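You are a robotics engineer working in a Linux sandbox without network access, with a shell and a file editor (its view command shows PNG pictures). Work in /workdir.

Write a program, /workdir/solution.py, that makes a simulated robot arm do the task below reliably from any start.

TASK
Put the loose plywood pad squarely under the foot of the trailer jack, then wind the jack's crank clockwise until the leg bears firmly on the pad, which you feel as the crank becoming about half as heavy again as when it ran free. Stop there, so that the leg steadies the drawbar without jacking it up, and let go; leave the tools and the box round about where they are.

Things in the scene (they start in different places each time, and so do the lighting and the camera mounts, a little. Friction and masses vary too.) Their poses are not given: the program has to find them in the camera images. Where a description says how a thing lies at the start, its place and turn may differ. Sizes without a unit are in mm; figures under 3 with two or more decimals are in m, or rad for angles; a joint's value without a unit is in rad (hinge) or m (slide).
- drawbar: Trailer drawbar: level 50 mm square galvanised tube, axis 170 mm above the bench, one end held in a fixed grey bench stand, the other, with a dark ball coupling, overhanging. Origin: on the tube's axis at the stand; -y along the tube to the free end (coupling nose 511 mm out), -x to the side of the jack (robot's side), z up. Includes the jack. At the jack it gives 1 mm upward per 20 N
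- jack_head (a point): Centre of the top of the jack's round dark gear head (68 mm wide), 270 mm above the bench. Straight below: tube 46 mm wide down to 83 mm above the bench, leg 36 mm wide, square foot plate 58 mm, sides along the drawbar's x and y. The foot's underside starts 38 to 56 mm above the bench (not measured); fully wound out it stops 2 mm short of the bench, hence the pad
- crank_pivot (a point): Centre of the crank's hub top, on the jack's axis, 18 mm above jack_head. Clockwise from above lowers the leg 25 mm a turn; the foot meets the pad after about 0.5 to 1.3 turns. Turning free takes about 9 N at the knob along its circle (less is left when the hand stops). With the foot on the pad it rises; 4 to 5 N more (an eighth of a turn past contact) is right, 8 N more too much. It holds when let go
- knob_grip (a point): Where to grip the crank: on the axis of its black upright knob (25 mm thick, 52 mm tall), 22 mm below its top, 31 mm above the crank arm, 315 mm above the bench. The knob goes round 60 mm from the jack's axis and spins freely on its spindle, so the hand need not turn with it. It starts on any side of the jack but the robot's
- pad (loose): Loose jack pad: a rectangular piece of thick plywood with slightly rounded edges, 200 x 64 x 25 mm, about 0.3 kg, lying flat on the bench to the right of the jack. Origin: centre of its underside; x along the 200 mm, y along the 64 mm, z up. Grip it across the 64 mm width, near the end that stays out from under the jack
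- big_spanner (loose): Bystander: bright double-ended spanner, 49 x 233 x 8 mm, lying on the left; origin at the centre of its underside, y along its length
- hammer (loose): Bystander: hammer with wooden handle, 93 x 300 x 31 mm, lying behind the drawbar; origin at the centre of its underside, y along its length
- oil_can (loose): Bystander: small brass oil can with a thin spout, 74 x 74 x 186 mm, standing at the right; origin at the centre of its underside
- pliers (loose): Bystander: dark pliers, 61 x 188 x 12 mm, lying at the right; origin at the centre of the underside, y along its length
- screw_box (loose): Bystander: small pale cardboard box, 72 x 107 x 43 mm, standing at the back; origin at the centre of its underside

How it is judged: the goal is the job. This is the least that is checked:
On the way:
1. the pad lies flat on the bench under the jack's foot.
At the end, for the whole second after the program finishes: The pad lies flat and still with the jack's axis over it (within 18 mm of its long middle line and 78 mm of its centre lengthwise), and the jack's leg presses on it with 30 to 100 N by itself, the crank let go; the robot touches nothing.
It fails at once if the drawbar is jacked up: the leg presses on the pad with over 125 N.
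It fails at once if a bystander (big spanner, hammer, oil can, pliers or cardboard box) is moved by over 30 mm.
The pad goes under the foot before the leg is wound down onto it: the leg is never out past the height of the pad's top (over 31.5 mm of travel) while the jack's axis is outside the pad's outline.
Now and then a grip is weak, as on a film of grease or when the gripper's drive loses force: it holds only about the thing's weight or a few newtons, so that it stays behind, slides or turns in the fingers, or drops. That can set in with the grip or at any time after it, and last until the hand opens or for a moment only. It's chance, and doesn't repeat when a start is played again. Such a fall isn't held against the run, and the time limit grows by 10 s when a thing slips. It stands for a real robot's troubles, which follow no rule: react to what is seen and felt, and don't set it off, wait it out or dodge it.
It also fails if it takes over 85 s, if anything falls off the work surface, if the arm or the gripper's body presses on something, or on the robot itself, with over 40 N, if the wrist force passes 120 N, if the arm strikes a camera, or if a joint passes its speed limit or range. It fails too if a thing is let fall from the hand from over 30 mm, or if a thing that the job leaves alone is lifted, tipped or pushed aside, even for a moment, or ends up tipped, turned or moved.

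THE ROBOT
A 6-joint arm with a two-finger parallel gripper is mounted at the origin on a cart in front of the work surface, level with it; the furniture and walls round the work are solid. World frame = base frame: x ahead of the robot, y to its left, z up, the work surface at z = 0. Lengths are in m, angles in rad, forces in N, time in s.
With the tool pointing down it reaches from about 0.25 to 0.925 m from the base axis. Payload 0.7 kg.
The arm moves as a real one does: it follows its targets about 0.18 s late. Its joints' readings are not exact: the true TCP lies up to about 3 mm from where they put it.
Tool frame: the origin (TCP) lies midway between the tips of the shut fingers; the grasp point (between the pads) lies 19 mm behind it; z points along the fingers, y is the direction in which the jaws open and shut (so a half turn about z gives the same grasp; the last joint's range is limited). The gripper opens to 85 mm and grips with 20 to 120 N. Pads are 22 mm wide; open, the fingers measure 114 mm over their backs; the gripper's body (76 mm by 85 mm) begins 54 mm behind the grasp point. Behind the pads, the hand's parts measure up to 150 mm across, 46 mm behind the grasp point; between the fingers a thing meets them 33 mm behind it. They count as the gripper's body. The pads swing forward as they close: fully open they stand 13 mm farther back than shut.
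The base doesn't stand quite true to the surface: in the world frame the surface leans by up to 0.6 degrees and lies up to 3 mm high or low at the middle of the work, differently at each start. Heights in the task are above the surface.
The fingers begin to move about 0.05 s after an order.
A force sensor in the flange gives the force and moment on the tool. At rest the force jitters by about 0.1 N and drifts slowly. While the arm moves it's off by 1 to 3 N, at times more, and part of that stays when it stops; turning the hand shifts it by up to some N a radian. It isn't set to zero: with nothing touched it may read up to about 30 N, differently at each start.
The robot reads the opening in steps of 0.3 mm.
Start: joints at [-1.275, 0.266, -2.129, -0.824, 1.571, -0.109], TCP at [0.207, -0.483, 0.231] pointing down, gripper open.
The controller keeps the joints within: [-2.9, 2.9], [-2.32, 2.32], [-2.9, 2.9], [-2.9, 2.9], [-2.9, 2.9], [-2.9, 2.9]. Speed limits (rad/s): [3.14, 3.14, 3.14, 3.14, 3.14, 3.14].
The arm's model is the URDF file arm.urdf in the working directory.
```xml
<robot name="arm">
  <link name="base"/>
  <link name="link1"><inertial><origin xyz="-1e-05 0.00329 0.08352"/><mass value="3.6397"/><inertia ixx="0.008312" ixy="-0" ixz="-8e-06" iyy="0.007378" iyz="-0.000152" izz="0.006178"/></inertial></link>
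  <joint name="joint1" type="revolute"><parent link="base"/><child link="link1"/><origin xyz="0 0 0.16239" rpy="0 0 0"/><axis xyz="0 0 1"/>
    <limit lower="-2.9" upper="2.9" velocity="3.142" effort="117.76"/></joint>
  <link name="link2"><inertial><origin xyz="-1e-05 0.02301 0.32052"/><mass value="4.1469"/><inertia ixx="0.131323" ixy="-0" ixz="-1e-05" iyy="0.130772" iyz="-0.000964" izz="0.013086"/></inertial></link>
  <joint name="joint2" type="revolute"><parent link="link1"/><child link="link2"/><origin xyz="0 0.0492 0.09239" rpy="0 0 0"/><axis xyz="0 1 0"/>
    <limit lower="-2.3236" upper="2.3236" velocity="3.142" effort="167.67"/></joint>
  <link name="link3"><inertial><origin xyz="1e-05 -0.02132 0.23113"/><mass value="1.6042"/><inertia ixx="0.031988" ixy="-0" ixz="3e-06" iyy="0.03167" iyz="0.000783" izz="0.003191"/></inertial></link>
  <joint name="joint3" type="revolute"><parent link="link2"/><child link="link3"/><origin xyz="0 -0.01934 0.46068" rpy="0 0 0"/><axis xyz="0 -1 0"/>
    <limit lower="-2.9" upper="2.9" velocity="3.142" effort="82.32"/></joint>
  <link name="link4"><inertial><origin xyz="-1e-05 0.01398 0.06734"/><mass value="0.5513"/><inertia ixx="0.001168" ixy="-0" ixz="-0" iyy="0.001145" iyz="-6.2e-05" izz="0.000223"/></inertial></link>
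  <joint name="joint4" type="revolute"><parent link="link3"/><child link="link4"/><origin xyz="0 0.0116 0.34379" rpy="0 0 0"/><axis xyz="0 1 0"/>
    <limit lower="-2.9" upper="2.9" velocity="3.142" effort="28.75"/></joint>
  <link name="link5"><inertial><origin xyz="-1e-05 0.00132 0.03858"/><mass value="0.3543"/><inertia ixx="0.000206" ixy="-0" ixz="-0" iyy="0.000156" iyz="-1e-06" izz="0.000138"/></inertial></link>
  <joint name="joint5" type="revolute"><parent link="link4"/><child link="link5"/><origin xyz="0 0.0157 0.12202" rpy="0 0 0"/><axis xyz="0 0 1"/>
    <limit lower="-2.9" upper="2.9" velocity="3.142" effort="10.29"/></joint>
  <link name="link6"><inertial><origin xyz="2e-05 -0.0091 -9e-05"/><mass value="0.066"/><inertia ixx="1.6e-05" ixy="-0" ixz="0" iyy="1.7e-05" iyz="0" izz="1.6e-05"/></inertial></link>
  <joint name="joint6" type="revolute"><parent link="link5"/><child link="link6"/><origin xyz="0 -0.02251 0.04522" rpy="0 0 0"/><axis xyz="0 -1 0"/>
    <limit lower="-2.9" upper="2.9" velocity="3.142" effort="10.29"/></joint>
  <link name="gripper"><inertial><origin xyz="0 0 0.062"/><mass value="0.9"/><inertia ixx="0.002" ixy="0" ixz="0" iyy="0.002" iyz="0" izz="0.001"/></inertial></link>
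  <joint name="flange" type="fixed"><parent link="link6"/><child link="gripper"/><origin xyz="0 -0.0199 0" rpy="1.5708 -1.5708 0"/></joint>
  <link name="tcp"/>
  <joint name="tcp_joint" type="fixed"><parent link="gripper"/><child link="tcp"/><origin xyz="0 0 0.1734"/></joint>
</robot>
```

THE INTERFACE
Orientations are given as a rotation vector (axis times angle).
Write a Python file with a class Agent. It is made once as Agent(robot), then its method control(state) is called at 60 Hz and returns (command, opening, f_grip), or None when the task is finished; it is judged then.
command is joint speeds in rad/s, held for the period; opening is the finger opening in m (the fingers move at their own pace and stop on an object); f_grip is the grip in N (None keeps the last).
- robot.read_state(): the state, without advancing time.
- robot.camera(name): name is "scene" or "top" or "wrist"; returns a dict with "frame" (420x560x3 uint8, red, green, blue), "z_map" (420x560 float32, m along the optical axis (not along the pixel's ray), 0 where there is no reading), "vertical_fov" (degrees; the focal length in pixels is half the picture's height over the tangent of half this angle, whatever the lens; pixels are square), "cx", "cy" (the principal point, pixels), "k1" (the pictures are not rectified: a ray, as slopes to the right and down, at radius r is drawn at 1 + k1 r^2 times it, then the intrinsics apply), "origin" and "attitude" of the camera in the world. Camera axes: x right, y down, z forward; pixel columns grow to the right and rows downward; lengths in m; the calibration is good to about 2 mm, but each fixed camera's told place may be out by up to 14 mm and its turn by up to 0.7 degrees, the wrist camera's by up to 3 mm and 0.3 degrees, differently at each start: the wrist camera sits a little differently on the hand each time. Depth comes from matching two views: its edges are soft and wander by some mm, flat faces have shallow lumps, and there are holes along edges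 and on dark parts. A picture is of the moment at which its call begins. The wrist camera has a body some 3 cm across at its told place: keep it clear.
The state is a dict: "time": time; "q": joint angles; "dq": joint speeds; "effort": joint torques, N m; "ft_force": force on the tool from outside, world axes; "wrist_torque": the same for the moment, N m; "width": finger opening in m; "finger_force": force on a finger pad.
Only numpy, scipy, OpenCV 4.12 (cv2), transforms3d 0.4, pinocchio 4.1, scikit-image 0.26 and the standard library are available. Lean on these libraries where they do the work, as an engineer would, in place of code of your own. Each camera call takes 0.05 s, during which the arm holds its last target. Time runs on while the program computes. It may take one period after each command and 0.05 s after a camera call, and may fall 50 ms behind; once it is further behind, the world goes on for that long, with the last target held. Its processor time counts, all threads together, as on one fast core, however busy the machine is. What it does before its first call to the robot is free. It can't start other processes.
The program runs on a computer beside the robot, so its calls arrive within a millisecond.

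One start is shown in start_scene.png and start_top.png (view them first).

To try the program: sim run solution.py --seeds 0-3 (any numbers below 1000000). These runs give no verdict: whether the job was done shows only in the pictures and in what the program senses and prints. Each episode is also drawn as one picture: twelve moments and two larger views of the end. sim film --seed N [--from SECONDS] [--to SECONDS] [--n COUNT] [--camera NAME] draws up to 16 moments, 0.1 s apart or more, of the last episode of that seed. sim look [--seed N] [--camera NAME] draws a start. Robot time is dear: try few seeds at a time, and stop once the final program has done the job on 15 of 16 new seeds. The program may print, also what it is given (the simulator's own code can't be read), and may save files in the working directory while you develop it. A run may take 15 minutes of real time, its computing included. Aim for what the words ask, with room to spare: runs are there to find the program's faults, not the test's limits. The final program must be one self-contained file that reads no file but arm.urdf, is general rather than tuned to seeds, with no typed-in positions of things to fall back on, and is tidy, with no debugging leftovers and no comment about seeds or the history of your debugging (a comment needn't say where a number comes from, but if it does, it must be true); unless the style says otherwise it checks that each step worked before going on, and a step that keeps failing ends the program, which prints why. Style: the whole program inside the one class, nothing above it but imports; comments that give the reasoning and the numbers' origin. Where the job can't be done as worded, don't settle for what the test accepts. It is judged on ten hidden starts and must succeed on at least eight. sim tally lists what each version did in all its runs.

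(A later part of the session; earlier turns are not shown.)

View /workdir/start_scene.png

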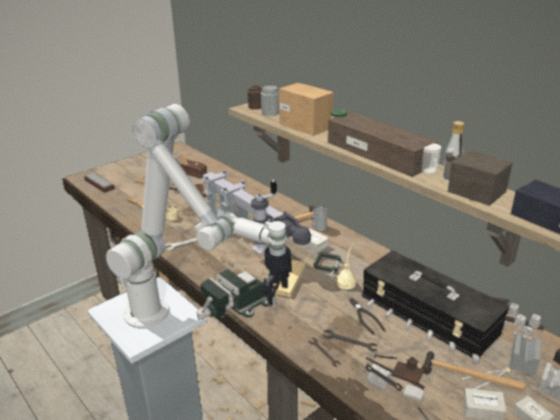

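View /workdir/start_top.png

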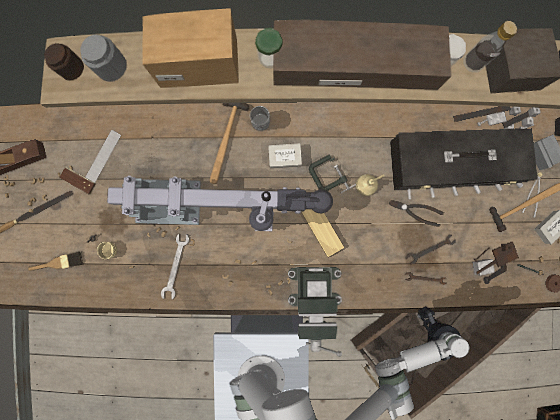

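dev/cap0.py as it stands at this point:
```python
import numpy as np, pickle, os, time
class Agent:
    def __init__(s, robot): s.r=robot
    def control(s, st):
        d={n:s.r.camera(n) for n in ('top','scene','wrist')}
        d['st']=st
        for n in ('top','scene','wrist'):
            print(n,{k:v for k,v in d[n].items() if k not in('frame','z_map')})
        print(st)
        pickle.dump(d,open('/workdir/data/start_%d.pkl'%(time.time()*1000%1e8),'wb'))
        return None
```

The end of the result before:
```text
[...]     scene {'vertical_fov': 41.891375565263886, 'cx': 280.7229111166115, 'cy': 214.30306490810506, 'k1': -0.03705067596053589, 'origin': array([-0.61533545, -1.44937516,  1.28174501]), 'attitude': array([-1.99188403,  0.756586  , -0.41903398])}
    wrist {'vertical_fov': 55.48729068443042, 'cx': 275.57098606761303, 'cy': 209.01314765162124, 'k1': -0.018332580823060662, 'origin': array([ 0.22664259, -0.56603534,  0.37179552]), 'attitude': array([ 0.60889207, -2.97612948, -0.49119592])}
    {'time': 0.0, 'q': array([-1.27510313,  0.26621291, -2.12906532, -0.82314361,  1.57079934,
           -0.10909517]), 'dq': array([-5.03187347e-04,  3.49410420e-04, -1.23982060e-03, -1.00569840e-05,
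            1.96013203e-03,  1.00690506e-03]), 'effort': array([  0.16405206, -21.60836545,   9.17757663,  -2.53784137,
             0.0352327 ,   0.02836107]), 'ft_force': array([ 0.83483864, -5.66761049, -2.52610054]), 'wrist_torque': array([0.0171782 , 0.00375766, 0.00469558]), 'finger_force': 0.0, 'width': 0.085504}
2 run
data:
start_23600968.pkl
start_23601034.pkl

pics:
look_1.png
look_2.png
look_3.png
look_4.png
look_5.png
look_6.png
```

```bash
cd /workdir; cat > dev/util.py <<'E'
import numpy as np, cv2, pickle, glob, pinocchio as pin
from scipy.spatial.transform import Rotation as Ro
def cloud(c):
    h,w=c['z_map'].shape; f=h/2/np.tan(np.radians(c['vertical_fov'])/2)
    u,v=np.meshgrid(np.arange(w),np.arange(h))
    x=(u-c['cx'])/f;y=(v-c['cy'])/f
    a,b=x.copy(),y.copy()
    for i in range(10):
        k=1+c['k1']*(a*a+b*b);a=x/k;b=y/k
    z=c['z_map']
    P=np.stack([a*z,b*z,z],-1)@Ro.from_rotvec(c['attitude']).as_matrix().T+c['origin']
    P[z<=0]=np.nan
    return P
def hcol(Z,lo,hi):
    im=cv2.applyColorMap(np.clip(np.nan_to_num((Z-lo)/(hi-lo))*255,0,255).astype(np.uint8),cv2.COLORMAP_TURBO)
    im[np.isnan(Z)]=0
    return im
model=pin.buildModelFromUrdf('/workdir/arm.urdf');data=model.createData();fid=model.getFrameId('tcp')
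def fk(q):
    pin.framesForwardKinematics(model,data,q);M=data.oMf[fid];return M.translation.copy(),M.rotation.copy()
E
cat > dev/v0.py <<'E'
from util import *
np.set_printoptions(precision=4,suppress=True)
fs=sorted(glob.glob('../data/start_*'))
d=pickle.load(open(fs[0],'rb'))
p,R=fk(d['st']['q']);print(p,R)
c=d['wrist'];print(R.T@(c['origin']-p),R.T@Ro.from_rotvec(c['attitude']).as_matrix())
rows=[]
for f in fs:
  d=pickle.load(open(f,'rb'))
  c=d['top'];P=cloud(c)
  s=np.s_[110:340,150:420]
  rows.append(np.hstack([cv2.resize(x[s],None,fx=2.4,fy=2.4,interpolation=cv2.INTER_NEAREST) for x in (c['frame'][...,::-1],hcol(P[...,2],-0.02,0.35),hcol(P[...,2],-0.02,0.05))]))
cv2.imwrite('../pics/a.png',np.vstack(rows))
for (v,u) in [(290,315),(270,315),(310,315),(330,315),(185,367),(225,315),(90,280),(100,280),(170,320)]: print(v,u,P[v,u])
E
cd dev; python3 v0.py
```

View /workdir/pics/a.png

```text
[ 0.2067 -0.4823  0.2308] [[ 0.3938 -0.9192 -0.0004]
 [-0.9192 -0.3938  0.0013]
 [-0.0013 -0.0002 -1.    ]]
[ 0.0847  0.0146 -0.1411] [[-0.0013 -0.9474 -0.3199]
 [ 1.     -0.001  -0.0011]
 [ 0.0008 -0.3199  0.9475]]
290 315 [ 0.329  -0.1587  0.1012]
270 315 [ 0.386  -0.1664 -0.0006]
310 315 [ 0.2703 -0.1564  0.1286]
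330 315 [ 0.2085 -0.1563  0.1267]
185 367 [ 0.6674 -0.3384  0.048 ]
225 315 [ 0.5373 -0.167   0.0072]
90 280 [ 0.8556 -0.0524  0.4339]
100 280 [ 0.8312 -0.0523  0.4287]
170 320 [nan nan nan]
```

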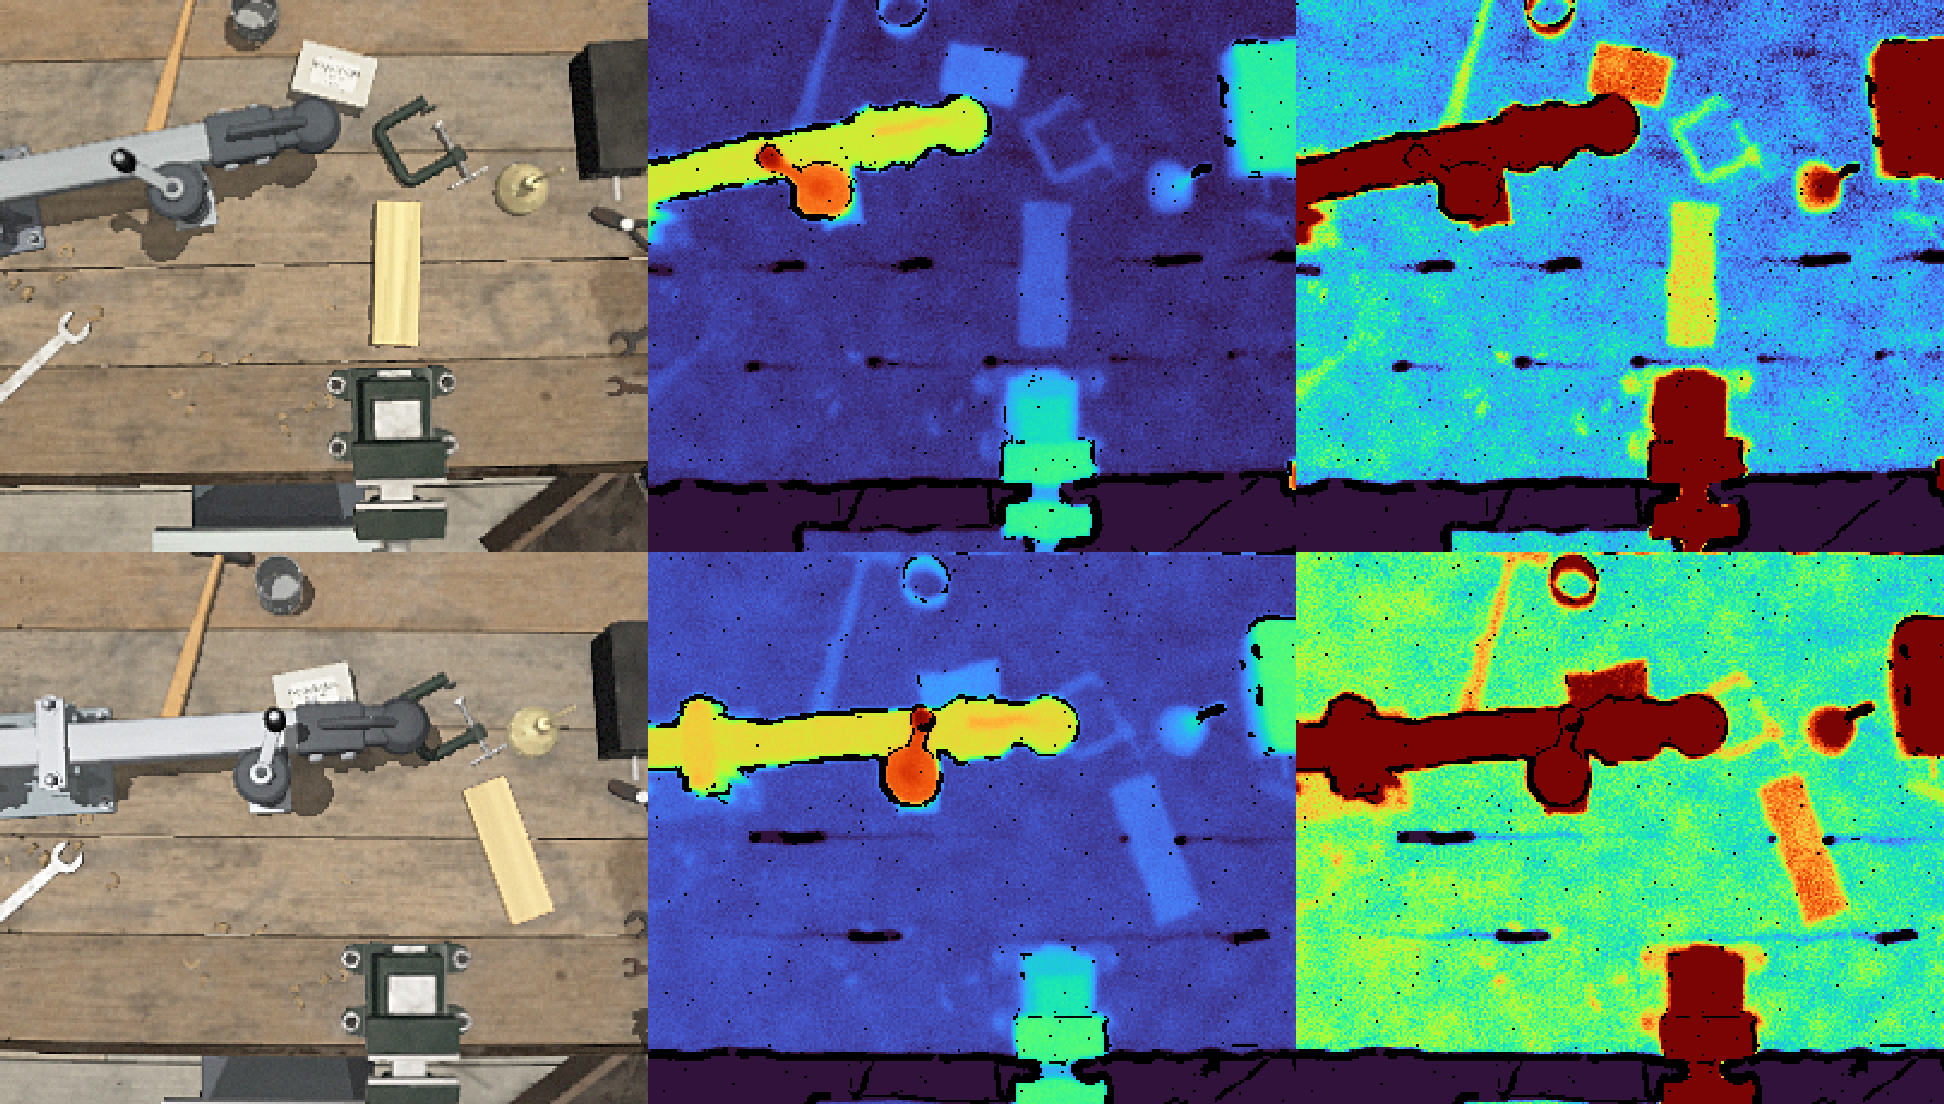

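```bash
cd /workdir; sed -i '/print(/d; /for n in (.top.,.scene.,.wrist.):$/d' dev/cap0.py; sim run dev/cap0.py --seeds 2-11 | tail -3; cat > dev/v1.py <<'E'
from util import *
np.set_printoptions(precision=4,suppress=True,linewidth=200)
fs=sorted(glob.glob('../data/start_*'))
ims=[]
for f in fs:
  d=pickle.load(open(f,'rb'))
  c=d['top'];P=cloud(c);ok=~np.isnan(P[...,2]);Q=P[ok];C=c['frame'][ok][:,::-1]
  m=(Q[:,0]>0.35)&(Q[:,0]<0.8)&(abs(Q[:,1])<0.5)&(abs(Q[:,2])<0.04);B=Q[m]
  A=np.c_[B[:,:2],np.ones(len(B))];w=np.ones(len(B),bool)
  for t in(.015,.008,.005,.005):
    co=np.linalg.lstsq(A[w],B[w,2],rcond=None)[0];w=abs(A@co-B[:,2])<t
  h=Q[:,2]-Q[:,:2]@co[:2]-co[2]
  print(co, 'shelf x',np.percentile(Q[(h>0.38)&(Q[:,0]>0.7)&(abs(Q[:,1])<0.3),0],0.5))
  im=np.zeros((480,540,3),np.uint8);o=np.argsort(h)
  col=hcol(h[None,o],-0.02,0.35)[0]
  for p,cc in zip(Q[o],col):
    if 0.1<p[0]<0.9 and -0.5<p[1]<0.4: cv2.circle(im,(int((0.4-p[1])*600),int((0.9-p[0])*600)),1,tuple(map(int,cc)),-1)
  for k in range(0,540,60): im[k:k+1,::3]=255; im[::3,k]=255
  ims.append(im)
cv2.imwrite('../pics/a.png',np.vstack([np.hstack(ims[i:i+4]) for i in (0,4,8)]))
c=d['wrist'];print(c['z_map'][c['z_map']>0].min())
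cv2.imwrite('../pics/b.png',np.hstack([c['frame'][...,::-1],hcol(np.where(c['z_map']>0,c['z_map'],np.nan),0,0.6)]))
E
cd dev; python3 v1.py
```

View /workdir/pics/a.png

View /workdir/pics/b.png

```text
seed 11: ran (1.45 s)
  peaks (forces smoothed over 0.04 s; joint_speed as a share of its limit): {'wrist_N': 0.02, 'joint_speed': 0.0}
10 run
[-0.0104  0.0088  0.002 ] shelf x 0.8099307803791705
[-0.0024  0.0081  0.0099] shelf x 0.8235136603661729
[ 0.0088 -0.0046 -0.0053] shelf x 0.8135756709223665
[0.0078 0.0115 0.0052] shelf x 0.8253116385088195
[-0.002   0.0105 -0.0008] shelf x 0.814283219171354
[-0.0101  0.0004 -0.0061] shelf x 0.8093662909983483
[-0.0038 -0.0033  0.0095] shelf x 0.8159238840037241
[ 0.0163  0.0103 -0.0102] shelf x 0.8135547724079781
[-0.0057  0.0008  0.0056] shelf x 0.8179285550377258
[-0.0042 -0.0031  0.0032] shelf x 0.8323656784513664
[-0.0095  0.0151  0.0115] shelf x 0.8173734307889476
[-0.0035 -0.0038  0.0003] shelf x 0.798537401934699
0.07991766
```

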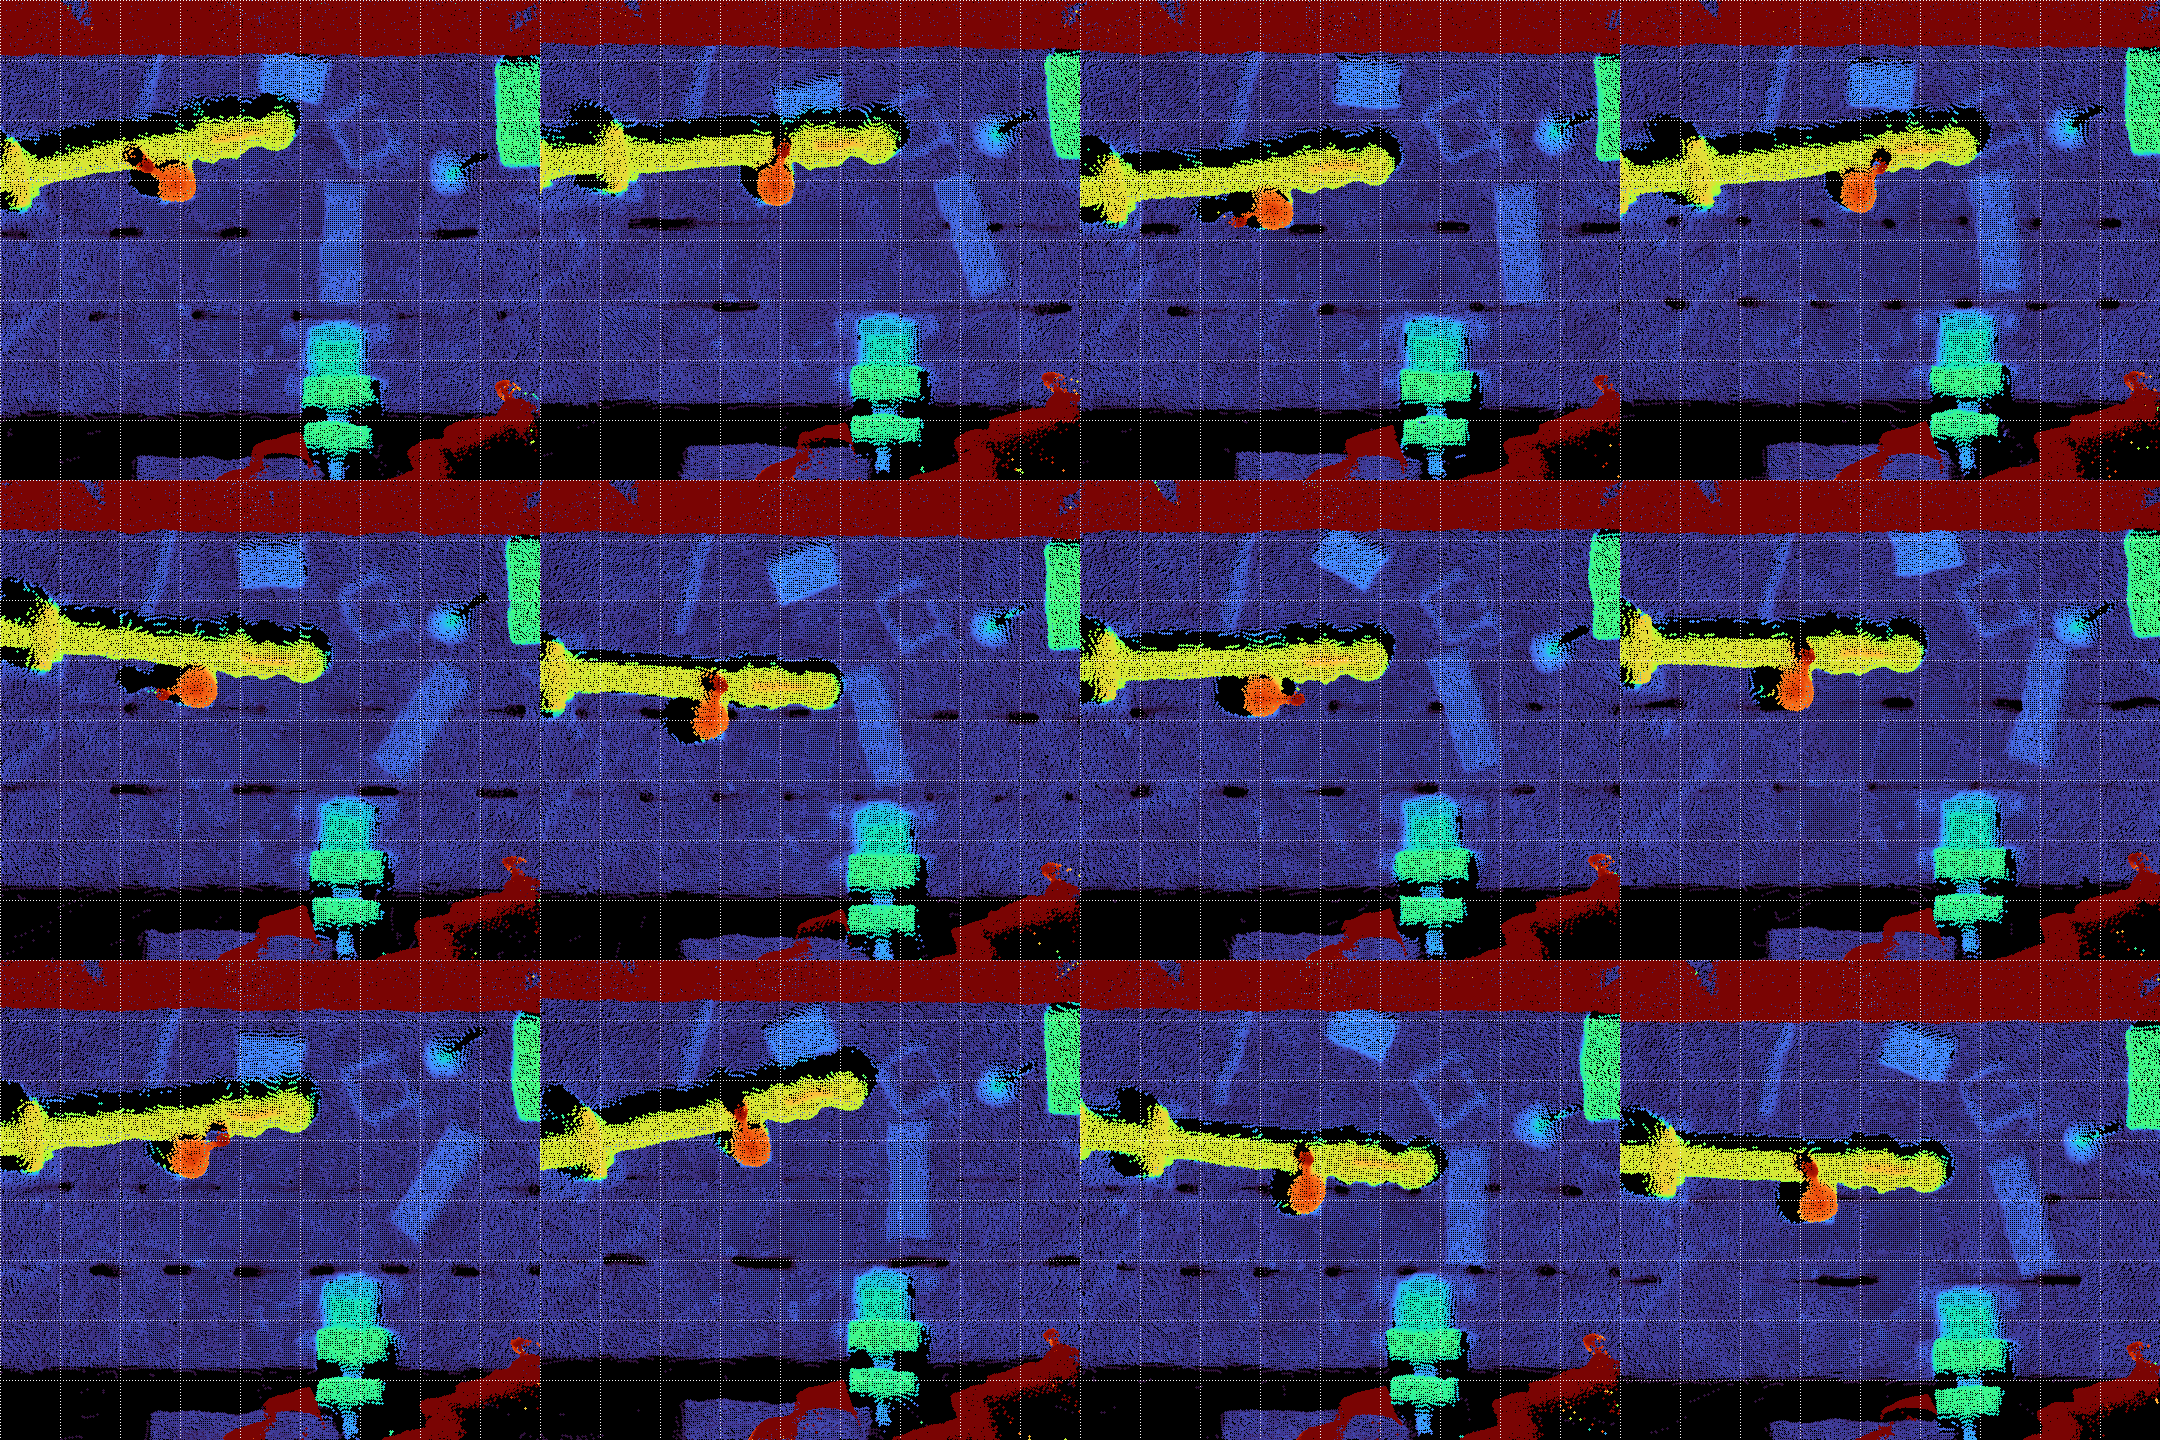

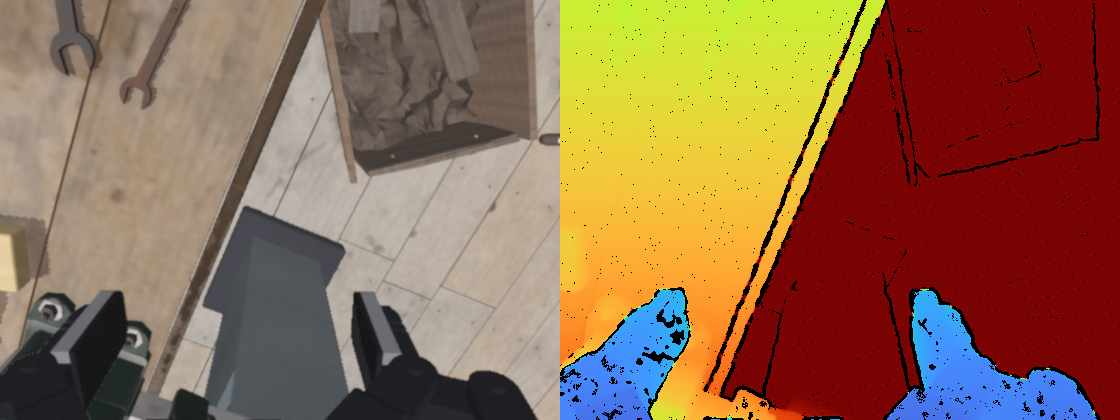

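```bash
cd /workdir; cat > dev/cap1.py <<'E'
import numpy as np, pickle, time, cv2, pinocchio as pin
from scipy.spatial.transform import Rotation as Ro, Slerp
from scipy import ndimage as ndi
DT=1/60
def cloud(c):
    h,w=c['z_map'].shape; f=h/2/np.tan(np.radians(c['vertical_fov'])/2)
    u,v=np.meshgrid(np.arange(w),np.arange(h))
    x=(u-c['cx'])/f;y=(v-c['cy'])/f
    a,b=x.copy(),y.copy()
    for i in range(6):
        k=1+c['k1']*(a*a+b*b);a=x/k;b=y/k
    z=c['z_map']
    P=np.stack([a*z,b*z,z],-1)@Ro.from_rotvec(c['attitude']).as_matrix().T+c['origin']
    return P[z>0]
class Agent:
    def __init__(s, robot):
        s.r=robot; s.m=pin.buildModelFromUrdf('arm.urdf');s.d=s.m.createData();s.f=s.m.getFrameId('tcp');s.g=s.run();s.q=None;s.w=0.085;s.log=[];s.out={}
    def fk(s,q):
        pin.framesForwardKinematics(s.m,s.d,q);M=s.d.oMf[s.f];return M.translation.copy(),M.rotation.copy()
    def ik(s,p,R,q):
        q=q.copy()
        for i in range(20):
            p0,R0=s.fk(q);e=np.r_[p-p0,pin.log3(R@R0.T)]
            if np.abs(e).max()<1e-6:break
            J=pin.computeFrameJacobian(s.m,s.d,q,s.f,pin.LOCAL_WORLD_ALIGNED);q+=np.linalg.solve(J,e)
        return q
    def R(s,yaw,tilt=0): return Ro.from_euler('ZYX',[yaw,-tilt,np.pi]).as_matrix()
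    def move(s,p,R,T):
        p=np.array(p);p0,R0=s.fk(s.q);w=pin.log3(R@R0.T);n=int(T*60)
        for i in range(1,n+1):
            t=i/n;t=t**3*(10-15*t+6*t*t);q=s.ik(p0+(p-p0)*t,pin.exp3(w*t)@R0,s.q);v=(q-s.q)/DT;s.q=q;yield v
    def wait(s,T):
        for i in range(int(T*60)): yield np.zeros(6)
    def snap(s,n,cams=('wrist',)):
        yield from s.wait(0.6)
        for c in cams: s.out[n+'_'+c]=s.r.camera(c)
        s.out[n+'_q']=s.st['q'];print(n,s.st['time'],np.round(s.q,2),np.round(s.q-s.st['q'],4),s.st['ft_force'].round(1))
    def control(s, st):
        s.st=st
        if s.q is None:s.q=st['q'].copy()
        s.log.append(np.r_[st['time'],s.q,st['q'],st['ft_force']])
        try: return next(s.g),s.w,None
        except StopIteration:
            s.out['log']=np.array(s.log);pickle.dump(s.out,open('/workdir/data/views_%d.pkl'%(time.time()*1000%1e8),'wb'));return None
    def run(s):
        s.out['top']=c=s.r.camera('top');P=cloud(c)
        J=P[(P[:,0]>0.4)&(P[:,0]<0.72)&(abs(P[:,1])<0.3)&(P[:,2]>0.25)&(P[:,2]<0.31)];j=np.median(J,0);print(j)
        p,R=s.fk(s.q)
        yield from s.move([0.35,-0.35,0.38],s.R(-0.6),1.2)
        yield from s.move([j[0]-0.04,j[1],0.38],s.R(0),1.5)
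        yield from s.snap('over',('wrist',))
        s.out['over2_wrist']=s.r.camera('wrist')
        yield from s.move([j[0]-0.12,j[1],0.38],s.R(0,0.35),1.0)
        yield from s.move([j[0]-0.13,j[1],0.22],s.R(0,0.6),1.2)
        yield from s.snap('front',('wrist','scene','top'))
        yield from s.move([j[0]-0.12,j[1],0.12],s.R(0,0.4),1.2)
        yield from s.snap('low',('wrist','scene','top'))
        yield from s.move([j[0]-0.13,j[1],0.25],s.R(0,0.2),1.2)
        yield from s.move([0.45,-0.25,0.25],s.R(0,0),1.2)
        yield from s.move([0.45,-0.25,0.16],s.R(0,0),0.7)
        yield from s.snap('pad',('wrist','scene','top'))
E
cat > dev/k.py <<'E'
import sys; sys.path.insert(0,'dev')
from cap1 import *
np.set_printoptions(precision=3,suppress=True)
a=Agent(None);q=np.array([0,0.266,-2.129,-0.824,1.571,-0.109])
for jx in (0.5,0.6):
  for p,t in (([jx-.04,0.05,.38],0),([jx-.12,0.05,.38],.35),([jx-.13,0.05,.22],.6),([jx-.12,0.05,.12],.4),([jx-.136,0.05,.0],0),([jx-.12,0.05,.0],.17)):
    q=a.ik(np.array(p),a.R(0,t),q);a.fk(q);print(jx,t,q,a.d.oMi[4].translation)
E
python3 dev/k.py
```

```text
0.5 0 [-0.016 -0.067 -1.99  -0.352  1.571 -0.016] [0.293 0.037 0.596]
0.5 0.35 [-0.023 -0.343 -2.409 -0.845  1.579 -0.022] [0.149 0.038 0.525]
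0.5 0.6 [-0.029  1.312 -3.199 -3.54   1.587 -0.024] [0.11  0.038 0.304]
0.5 0.4 [-0.024  2.077 -3.338 -4.244  1.58  -0.022] [0.142 0.038 0.254]
0.5 0 [-0.02   2.523 -3.551 -4.503  1.571 -0.02 ] [0.196 0.038 0.216]
0.5 0.17 [-0.021  2.683 -3.523 -4.806  1.574 -0.021] [0.178 0.038 0.184]
0.6 0 [-0.013  1.562 -4.521 -4.512  1.571 -0.013] [0.393 0.036 0.596]
0.6 0.35 [-0.018  1.57  -4.046 -4.395  1.577 -0.017] [0.249 0.037 0.525]
0.6 0.6 [-0.021  2.124 -3.598 -4.751  1.582 -0.017] [0.21  0.037 0.304]
0.6 0.4 [-0.018  2.392 -3.677 -4.898  1.578 -0.017] [0.242 0.037 0.254]
0.6 0 [-0.015  2.544 -3.846 -4.819  1.571 -0.015] [0.297 0.037 0.216]
0.6 0.17 [-0.016  2.659 -3.812 -5.07   1.574 -0.016] [0.278 0.037 0.184]
```

```bash
cd /workdir; python3 - <<'E'
s=open('dev/cap1.py').read()
i=s.index("        yield from s.move([j[0]-0.12,j[1],0.38]")
s=s[:i]+'''        yield from s.move([j[0]-0.12,j[1]-0.12,0.38],s.R(-1.2,0),1.2)
        yield from s.move([j[0]-0.10,j[1]-0.12,0.27],s.R(-2.2,-0.5),1.2)
        yield from s.snap('front',('wrist','scene','top'))
        yield from s.move([j[0]-0.14,j[1]-0.02,0.2],s.R(-1.9,0),1.2)
        yield from s.snap('low',('wrist','scene','top'))
        yield from s.move([0.43,-0.25,0.25],s.R(0,0),1.8)
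        yield from s.move([0.43,-0.25,0.16],s.R(0,0),0.7)
        yield from s.snap('pad',('wrist','scene','top'))
'''
open('dev/cap1.py','w').write(s)
E
sim run dev/cap1.py --seeds 0; cat > dev/v2.py <<'E'
from util import *
d=pickle.load(open(sorted(glob.glob('../data/views_*'))[-1],'rb'))
rows=[]
for n in('over','front','low','pad'):
    c=d[n+'_wrist'];P=cloud(c)
    rows.append(np.hstack([c['frame'][...,::-1],hcol(P[...,2],-0.02,0.35),hcol(P[...,2],-0.01,0.07)]))
cv2.imwrite('../pics/a.png',np.vstack(rows))
cv2.imwrite('../pics/b.png',np.hstack([cv2.resize(d[n][ 'frame'][100:340,130:400,::-1],None,fx=3,fy=3,interpolation=cv2.INTER_CUBIC) for n in ('pad_scene','pad_top')]))
E
cd dev; python3 v2.py
```

View /workdir/pics/a.png

View /workdir/pics/b.png

```text
seed 0: ran (13.1 s)
  peaks (forces smoothed over 0.04 s; joint_speed as a share of its limit): {'wrist_N': 1.23, 'joint_speed': 0.75}
  printed:
    [0.59158795 0.00425622 0.28044552]
    over 3.35 [-0.1   0.13 -1.79 -0.34  1.57 -0.1 ] [ 0.0005  0.0009 -0.0003  0.0004 -0.      0.0001] [-4.2  2.6 -9.6]
    front 6.45 [-0.55  0.16 -2.25 -0.88  2.07  1.66] [-0.0002  0.001  -0.0007  0.0002  0.0001 -0.    ] [ 8.3  1.2 -6.8]
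    low 8.4 [-0.16  0.21 -2.36 -1.    1.57  1.74] [ 0.0005  0.0006 -0.0005  0.0004 -0.0001 -0.    ] [ 7.4  2.9 -9.6]
    pad 11.65 [-0.64  0.38 -2.29 -1.1   1.57 -0.64] [-0.0001  0.0011 -0.0009  0.0001 -0.     -0.0001] [-4.3  3.1 -9.5]
seed 0 drawn, picture: /workdir/pics/film_13_0.png
1 run
```

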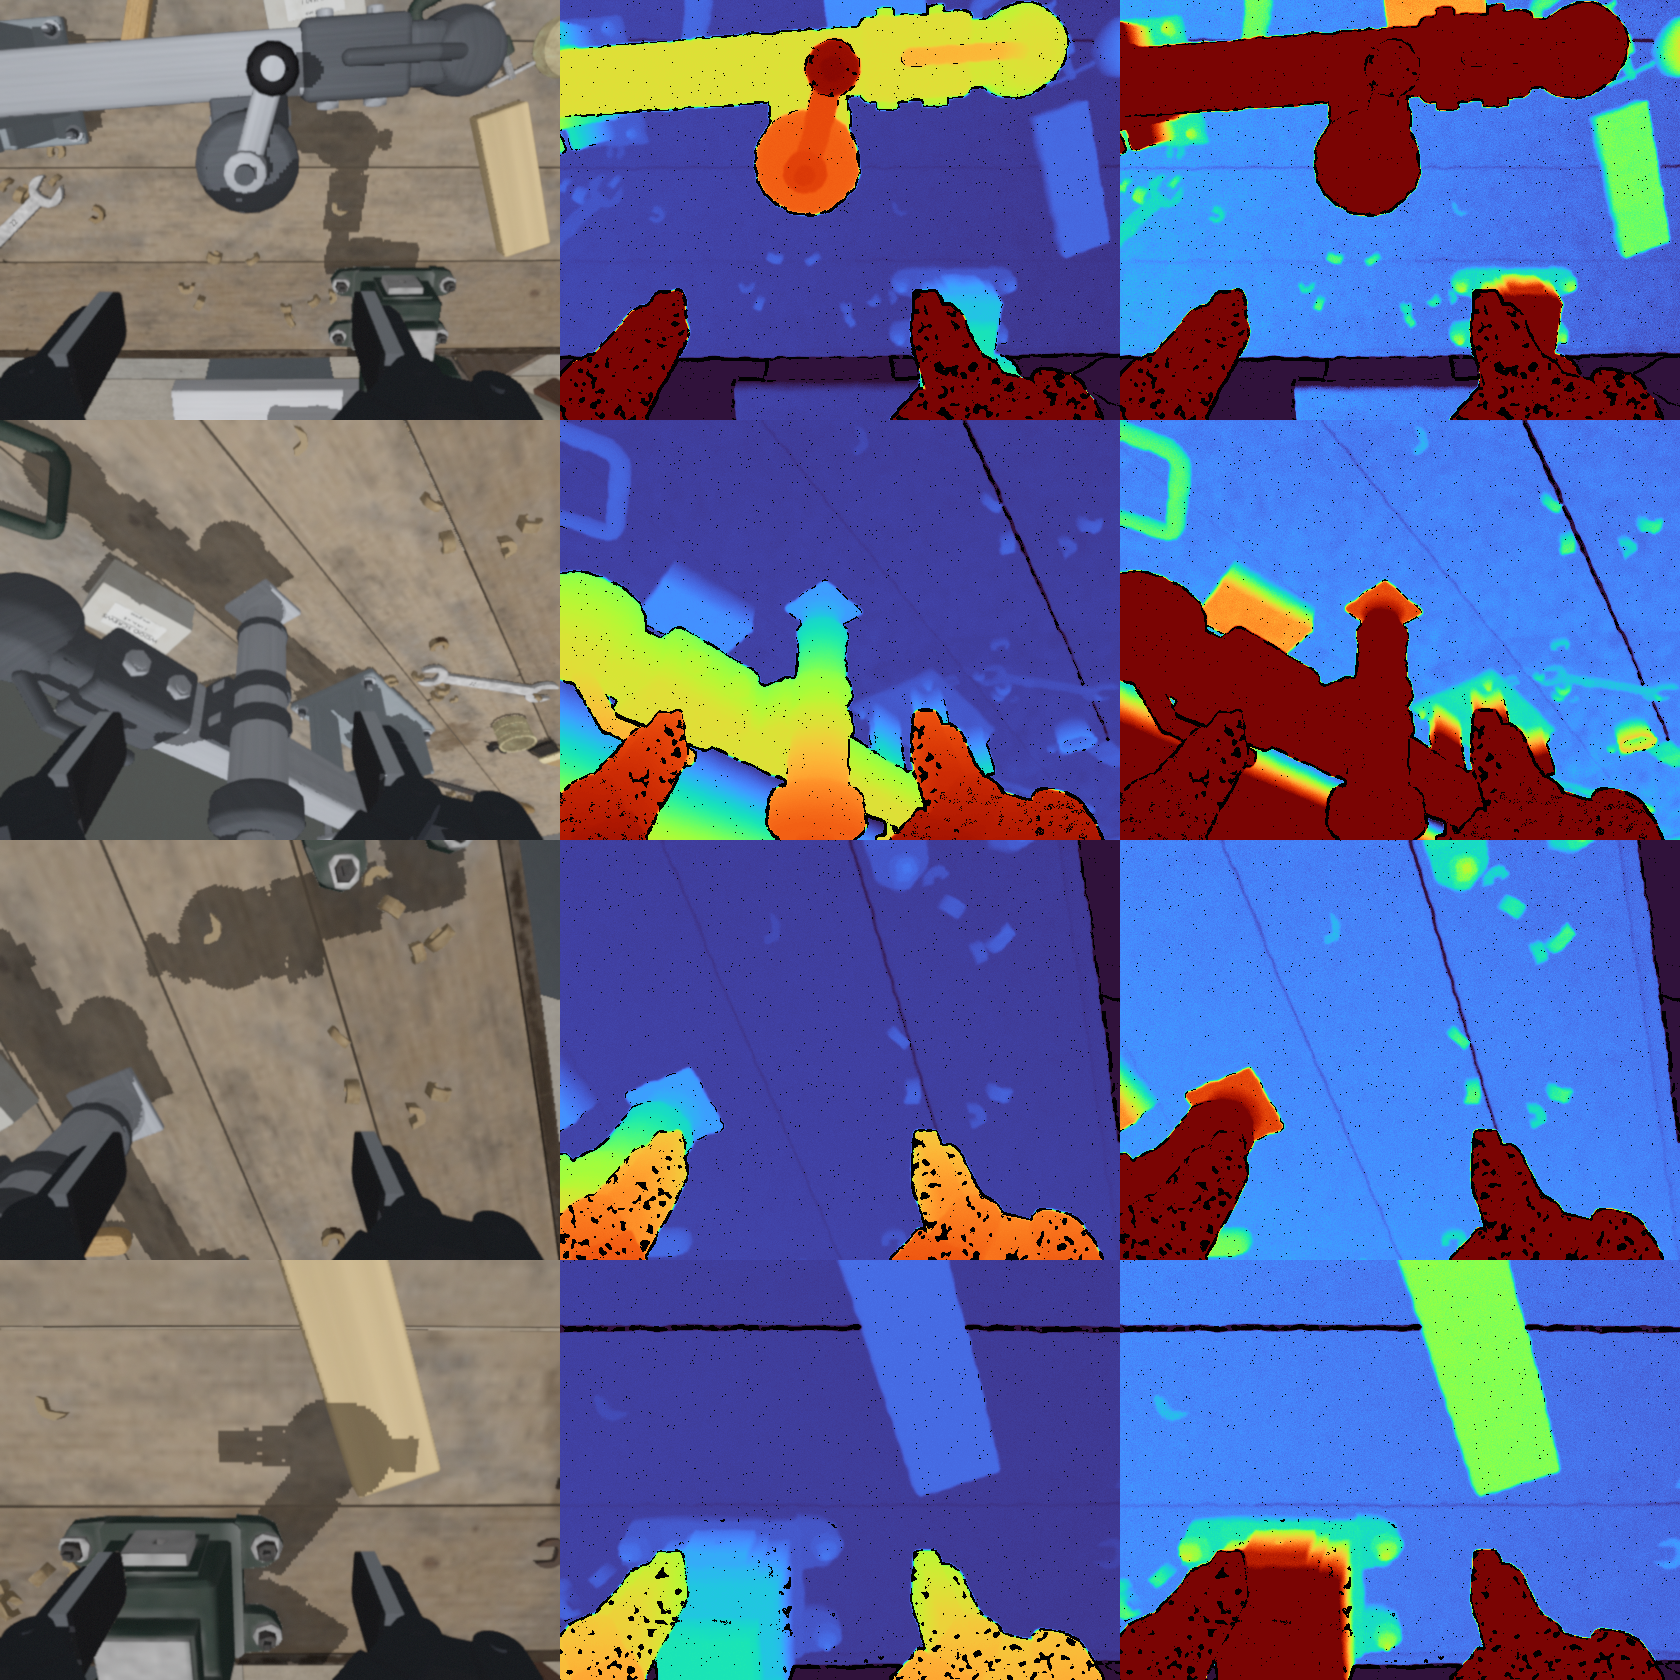

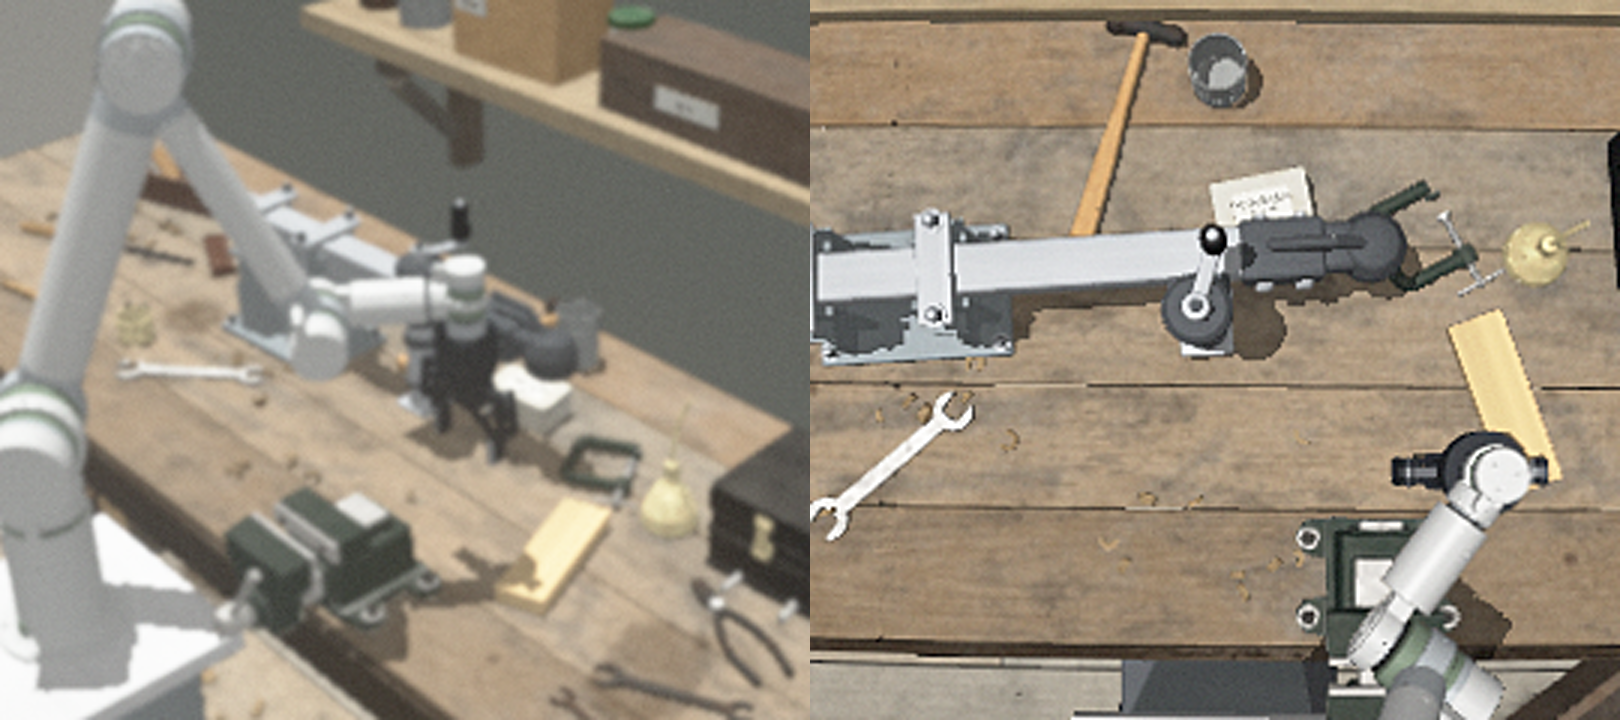

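```bash
cd /workdir/dev; cat > v3.py <<'E'
from util import *
np.set_printoptions(precision=4,suppress=True,linewidth=200)
d=pickle.load(open(sorted(glob.glob('../data/views_*'))[-1],'rb'))
def lev(c):
  P=cloud(c);Q=P[~np.isnan(P[...,2])]
  B=Q[(Q[:,0]>0.3)&(abs(Q[:,2])<0.015)];A=np.c_[B[:,:2]-[.55,0],np.ones(len(B))];w=np.ones(len(B),bool)
  for t in(.005,.003,.002,.002):
    co=np.linalg.lstsq(A[w],B[w,2],rcond=None)[0];w=abs(A@co-B[:,2])<t
  print('plane',co,np.std((A@co-B[:,2])[w]))
  n=np.array([-co[0],-co[1],1]);n/=np.linalg.norm(n)
  R=Ro.align_vectors([n],[[0,0,1]])[0].as_matrix()
  return (Q-[.55,0,co[2]])@R+[.55,0,0]
Q=lev(d['over_wrist'])
H=Q[(abs(Q[:,2]-.27)<.008)&(Q[:,0]>.5)];(c,r)=cv2.minEnclosingCircle(H[np.hypot(*(H[:,:2]-np.median(H[:,:2],0)).T)<.042,:2].astype(np.float32)*1000);print(c,r)
hub=Q[(abs(Q[:,2]-.288)<.004)&(np.hypot(*(Q[:,:2]-np.array(c)/1000).T)<0.02)];print('hub',hub.mean(0))
K=Q[(Q[:,2]>.32)&(Q[:,2]<.36)];print('knob',K.mean(0),np.percentile(K[:,2],[10,50,90]))
c=np.array(c)/1000
ims=[]
for n in('over','front','low'):
  Q=lev(d[n+'_wrist']);Q=Q-[*c,0];Q=Q[(abs(Q[:,0])<.12)&(abs(Q[:,1])<.25)]
  im=np.zeros((1100,600,3),np.uint8);r=np.hypot(Q[:,0],Q[:,1])
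  m=(r<.1)&(Q[:,2]<.36);im[np.clip((1090-Q[m,2]*3000).astype(int),0,1099),(r[m]*3000).astype(int)]=255
  m=(Q[:,2]>.035)&(Q[:,2]<.07)&(r<.05);im[(200-Q[m,0]*3000).astype(int),(450-Q[m,1]*3000).astype(int)]=(0,255,0)
  m=(Q[:,2]>.13)&(Q[:,2]<.19)&(r<.05);im[(550-Q[m,0]*3000).astype(int),(450-Q[m,1]*3000).astype(int)]=(0,255,255)
  im[1090::-30,::4]=(0,0,255);im[::4,:300:30]=(0,0,255);im[200,300:]=im[550,300:]=im[:,450]=(255,0,0)
  ims.append(im)
cv2.imwrite('../pics/a.png',np.hstack(ims))
Q=lev(d['pad_wrist'])
for x in np.arange(.30,.40,.01):
  m=(abs(Q[:,0]-x)<.005)&(abs(Q[:,1]+.16)<.07)&(Q[:,2]<.14); print(round(x,2),Q[m,2].max() if m.any() else None)
L=d['log'];t=L[:,0]
for lag in range(8,14): print(lag,np.abs(L[:-lag,1:7]-L[lag:,7:13])[:160].max())
P=cloud(d['pad_top']);Q=P[~np.isnan(P[...,2])]
pin.framesForwardKinematics(model,data,d['pad_q']);j4=data.oMi[4].translation;print(j4,data.oMi[5].translation,data.oMi[6].translation)
P=cloud(d['pad_scene']);Q=P[~np.isnan(P[...,2])];m=np.linalg.norm(Q-j4,axis=1)<.1;print(np.percentile(Q[m,2],[0.5,2,98]))
E
python3 v3.py
```

View /workdir/pics/a.png

```text
plane [0.0008 0.0111 0.0035] 0.0008877363990965915
(586.4249267578125, 10.310315132141113) 38.40026092529297
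hub [0.5832 0.0108 0.2884]
knob [ 0.6358 -0.0045  0.3362] [0.3318 0.3358 0.3411]
plane [0.0008 0.0111 0.0035] 0.0008877363990965915
plane [0.006  0.0034 0.0033] 0.0008389973450022753
plane [0.0067 0.0057 0.0041] 0.0007463689809259522
plane [-0.0009  0.0093  0.0044] 0.0007271640533085562
0.3 0.09933654052228318
0.31 0.1028512323926396
0.32 0.10302246206684758
0.33 0.11215075679669124
0.34 0.11770389596171894
0.35 0.12451237528178852
0.36 0.13843536238933413
0.37 0.1362737470535767
0.38 0.1321759354943829
0.39 0.1396971129853314
0.4 0.13730782793445429
8 0.045305116485865826
9 0.02901890176806099
10 0.014421812954761859
11 0.014039844492350628
12 0.02894691930616189
13 0.04534593331160952
[ 0.2868 -0.1625  0.3763] [ 0.3939 -0.223   0.3766] [ 0.4302 -0.2501  0.3542]
[0.3544 0.3609 0.454 ]
```

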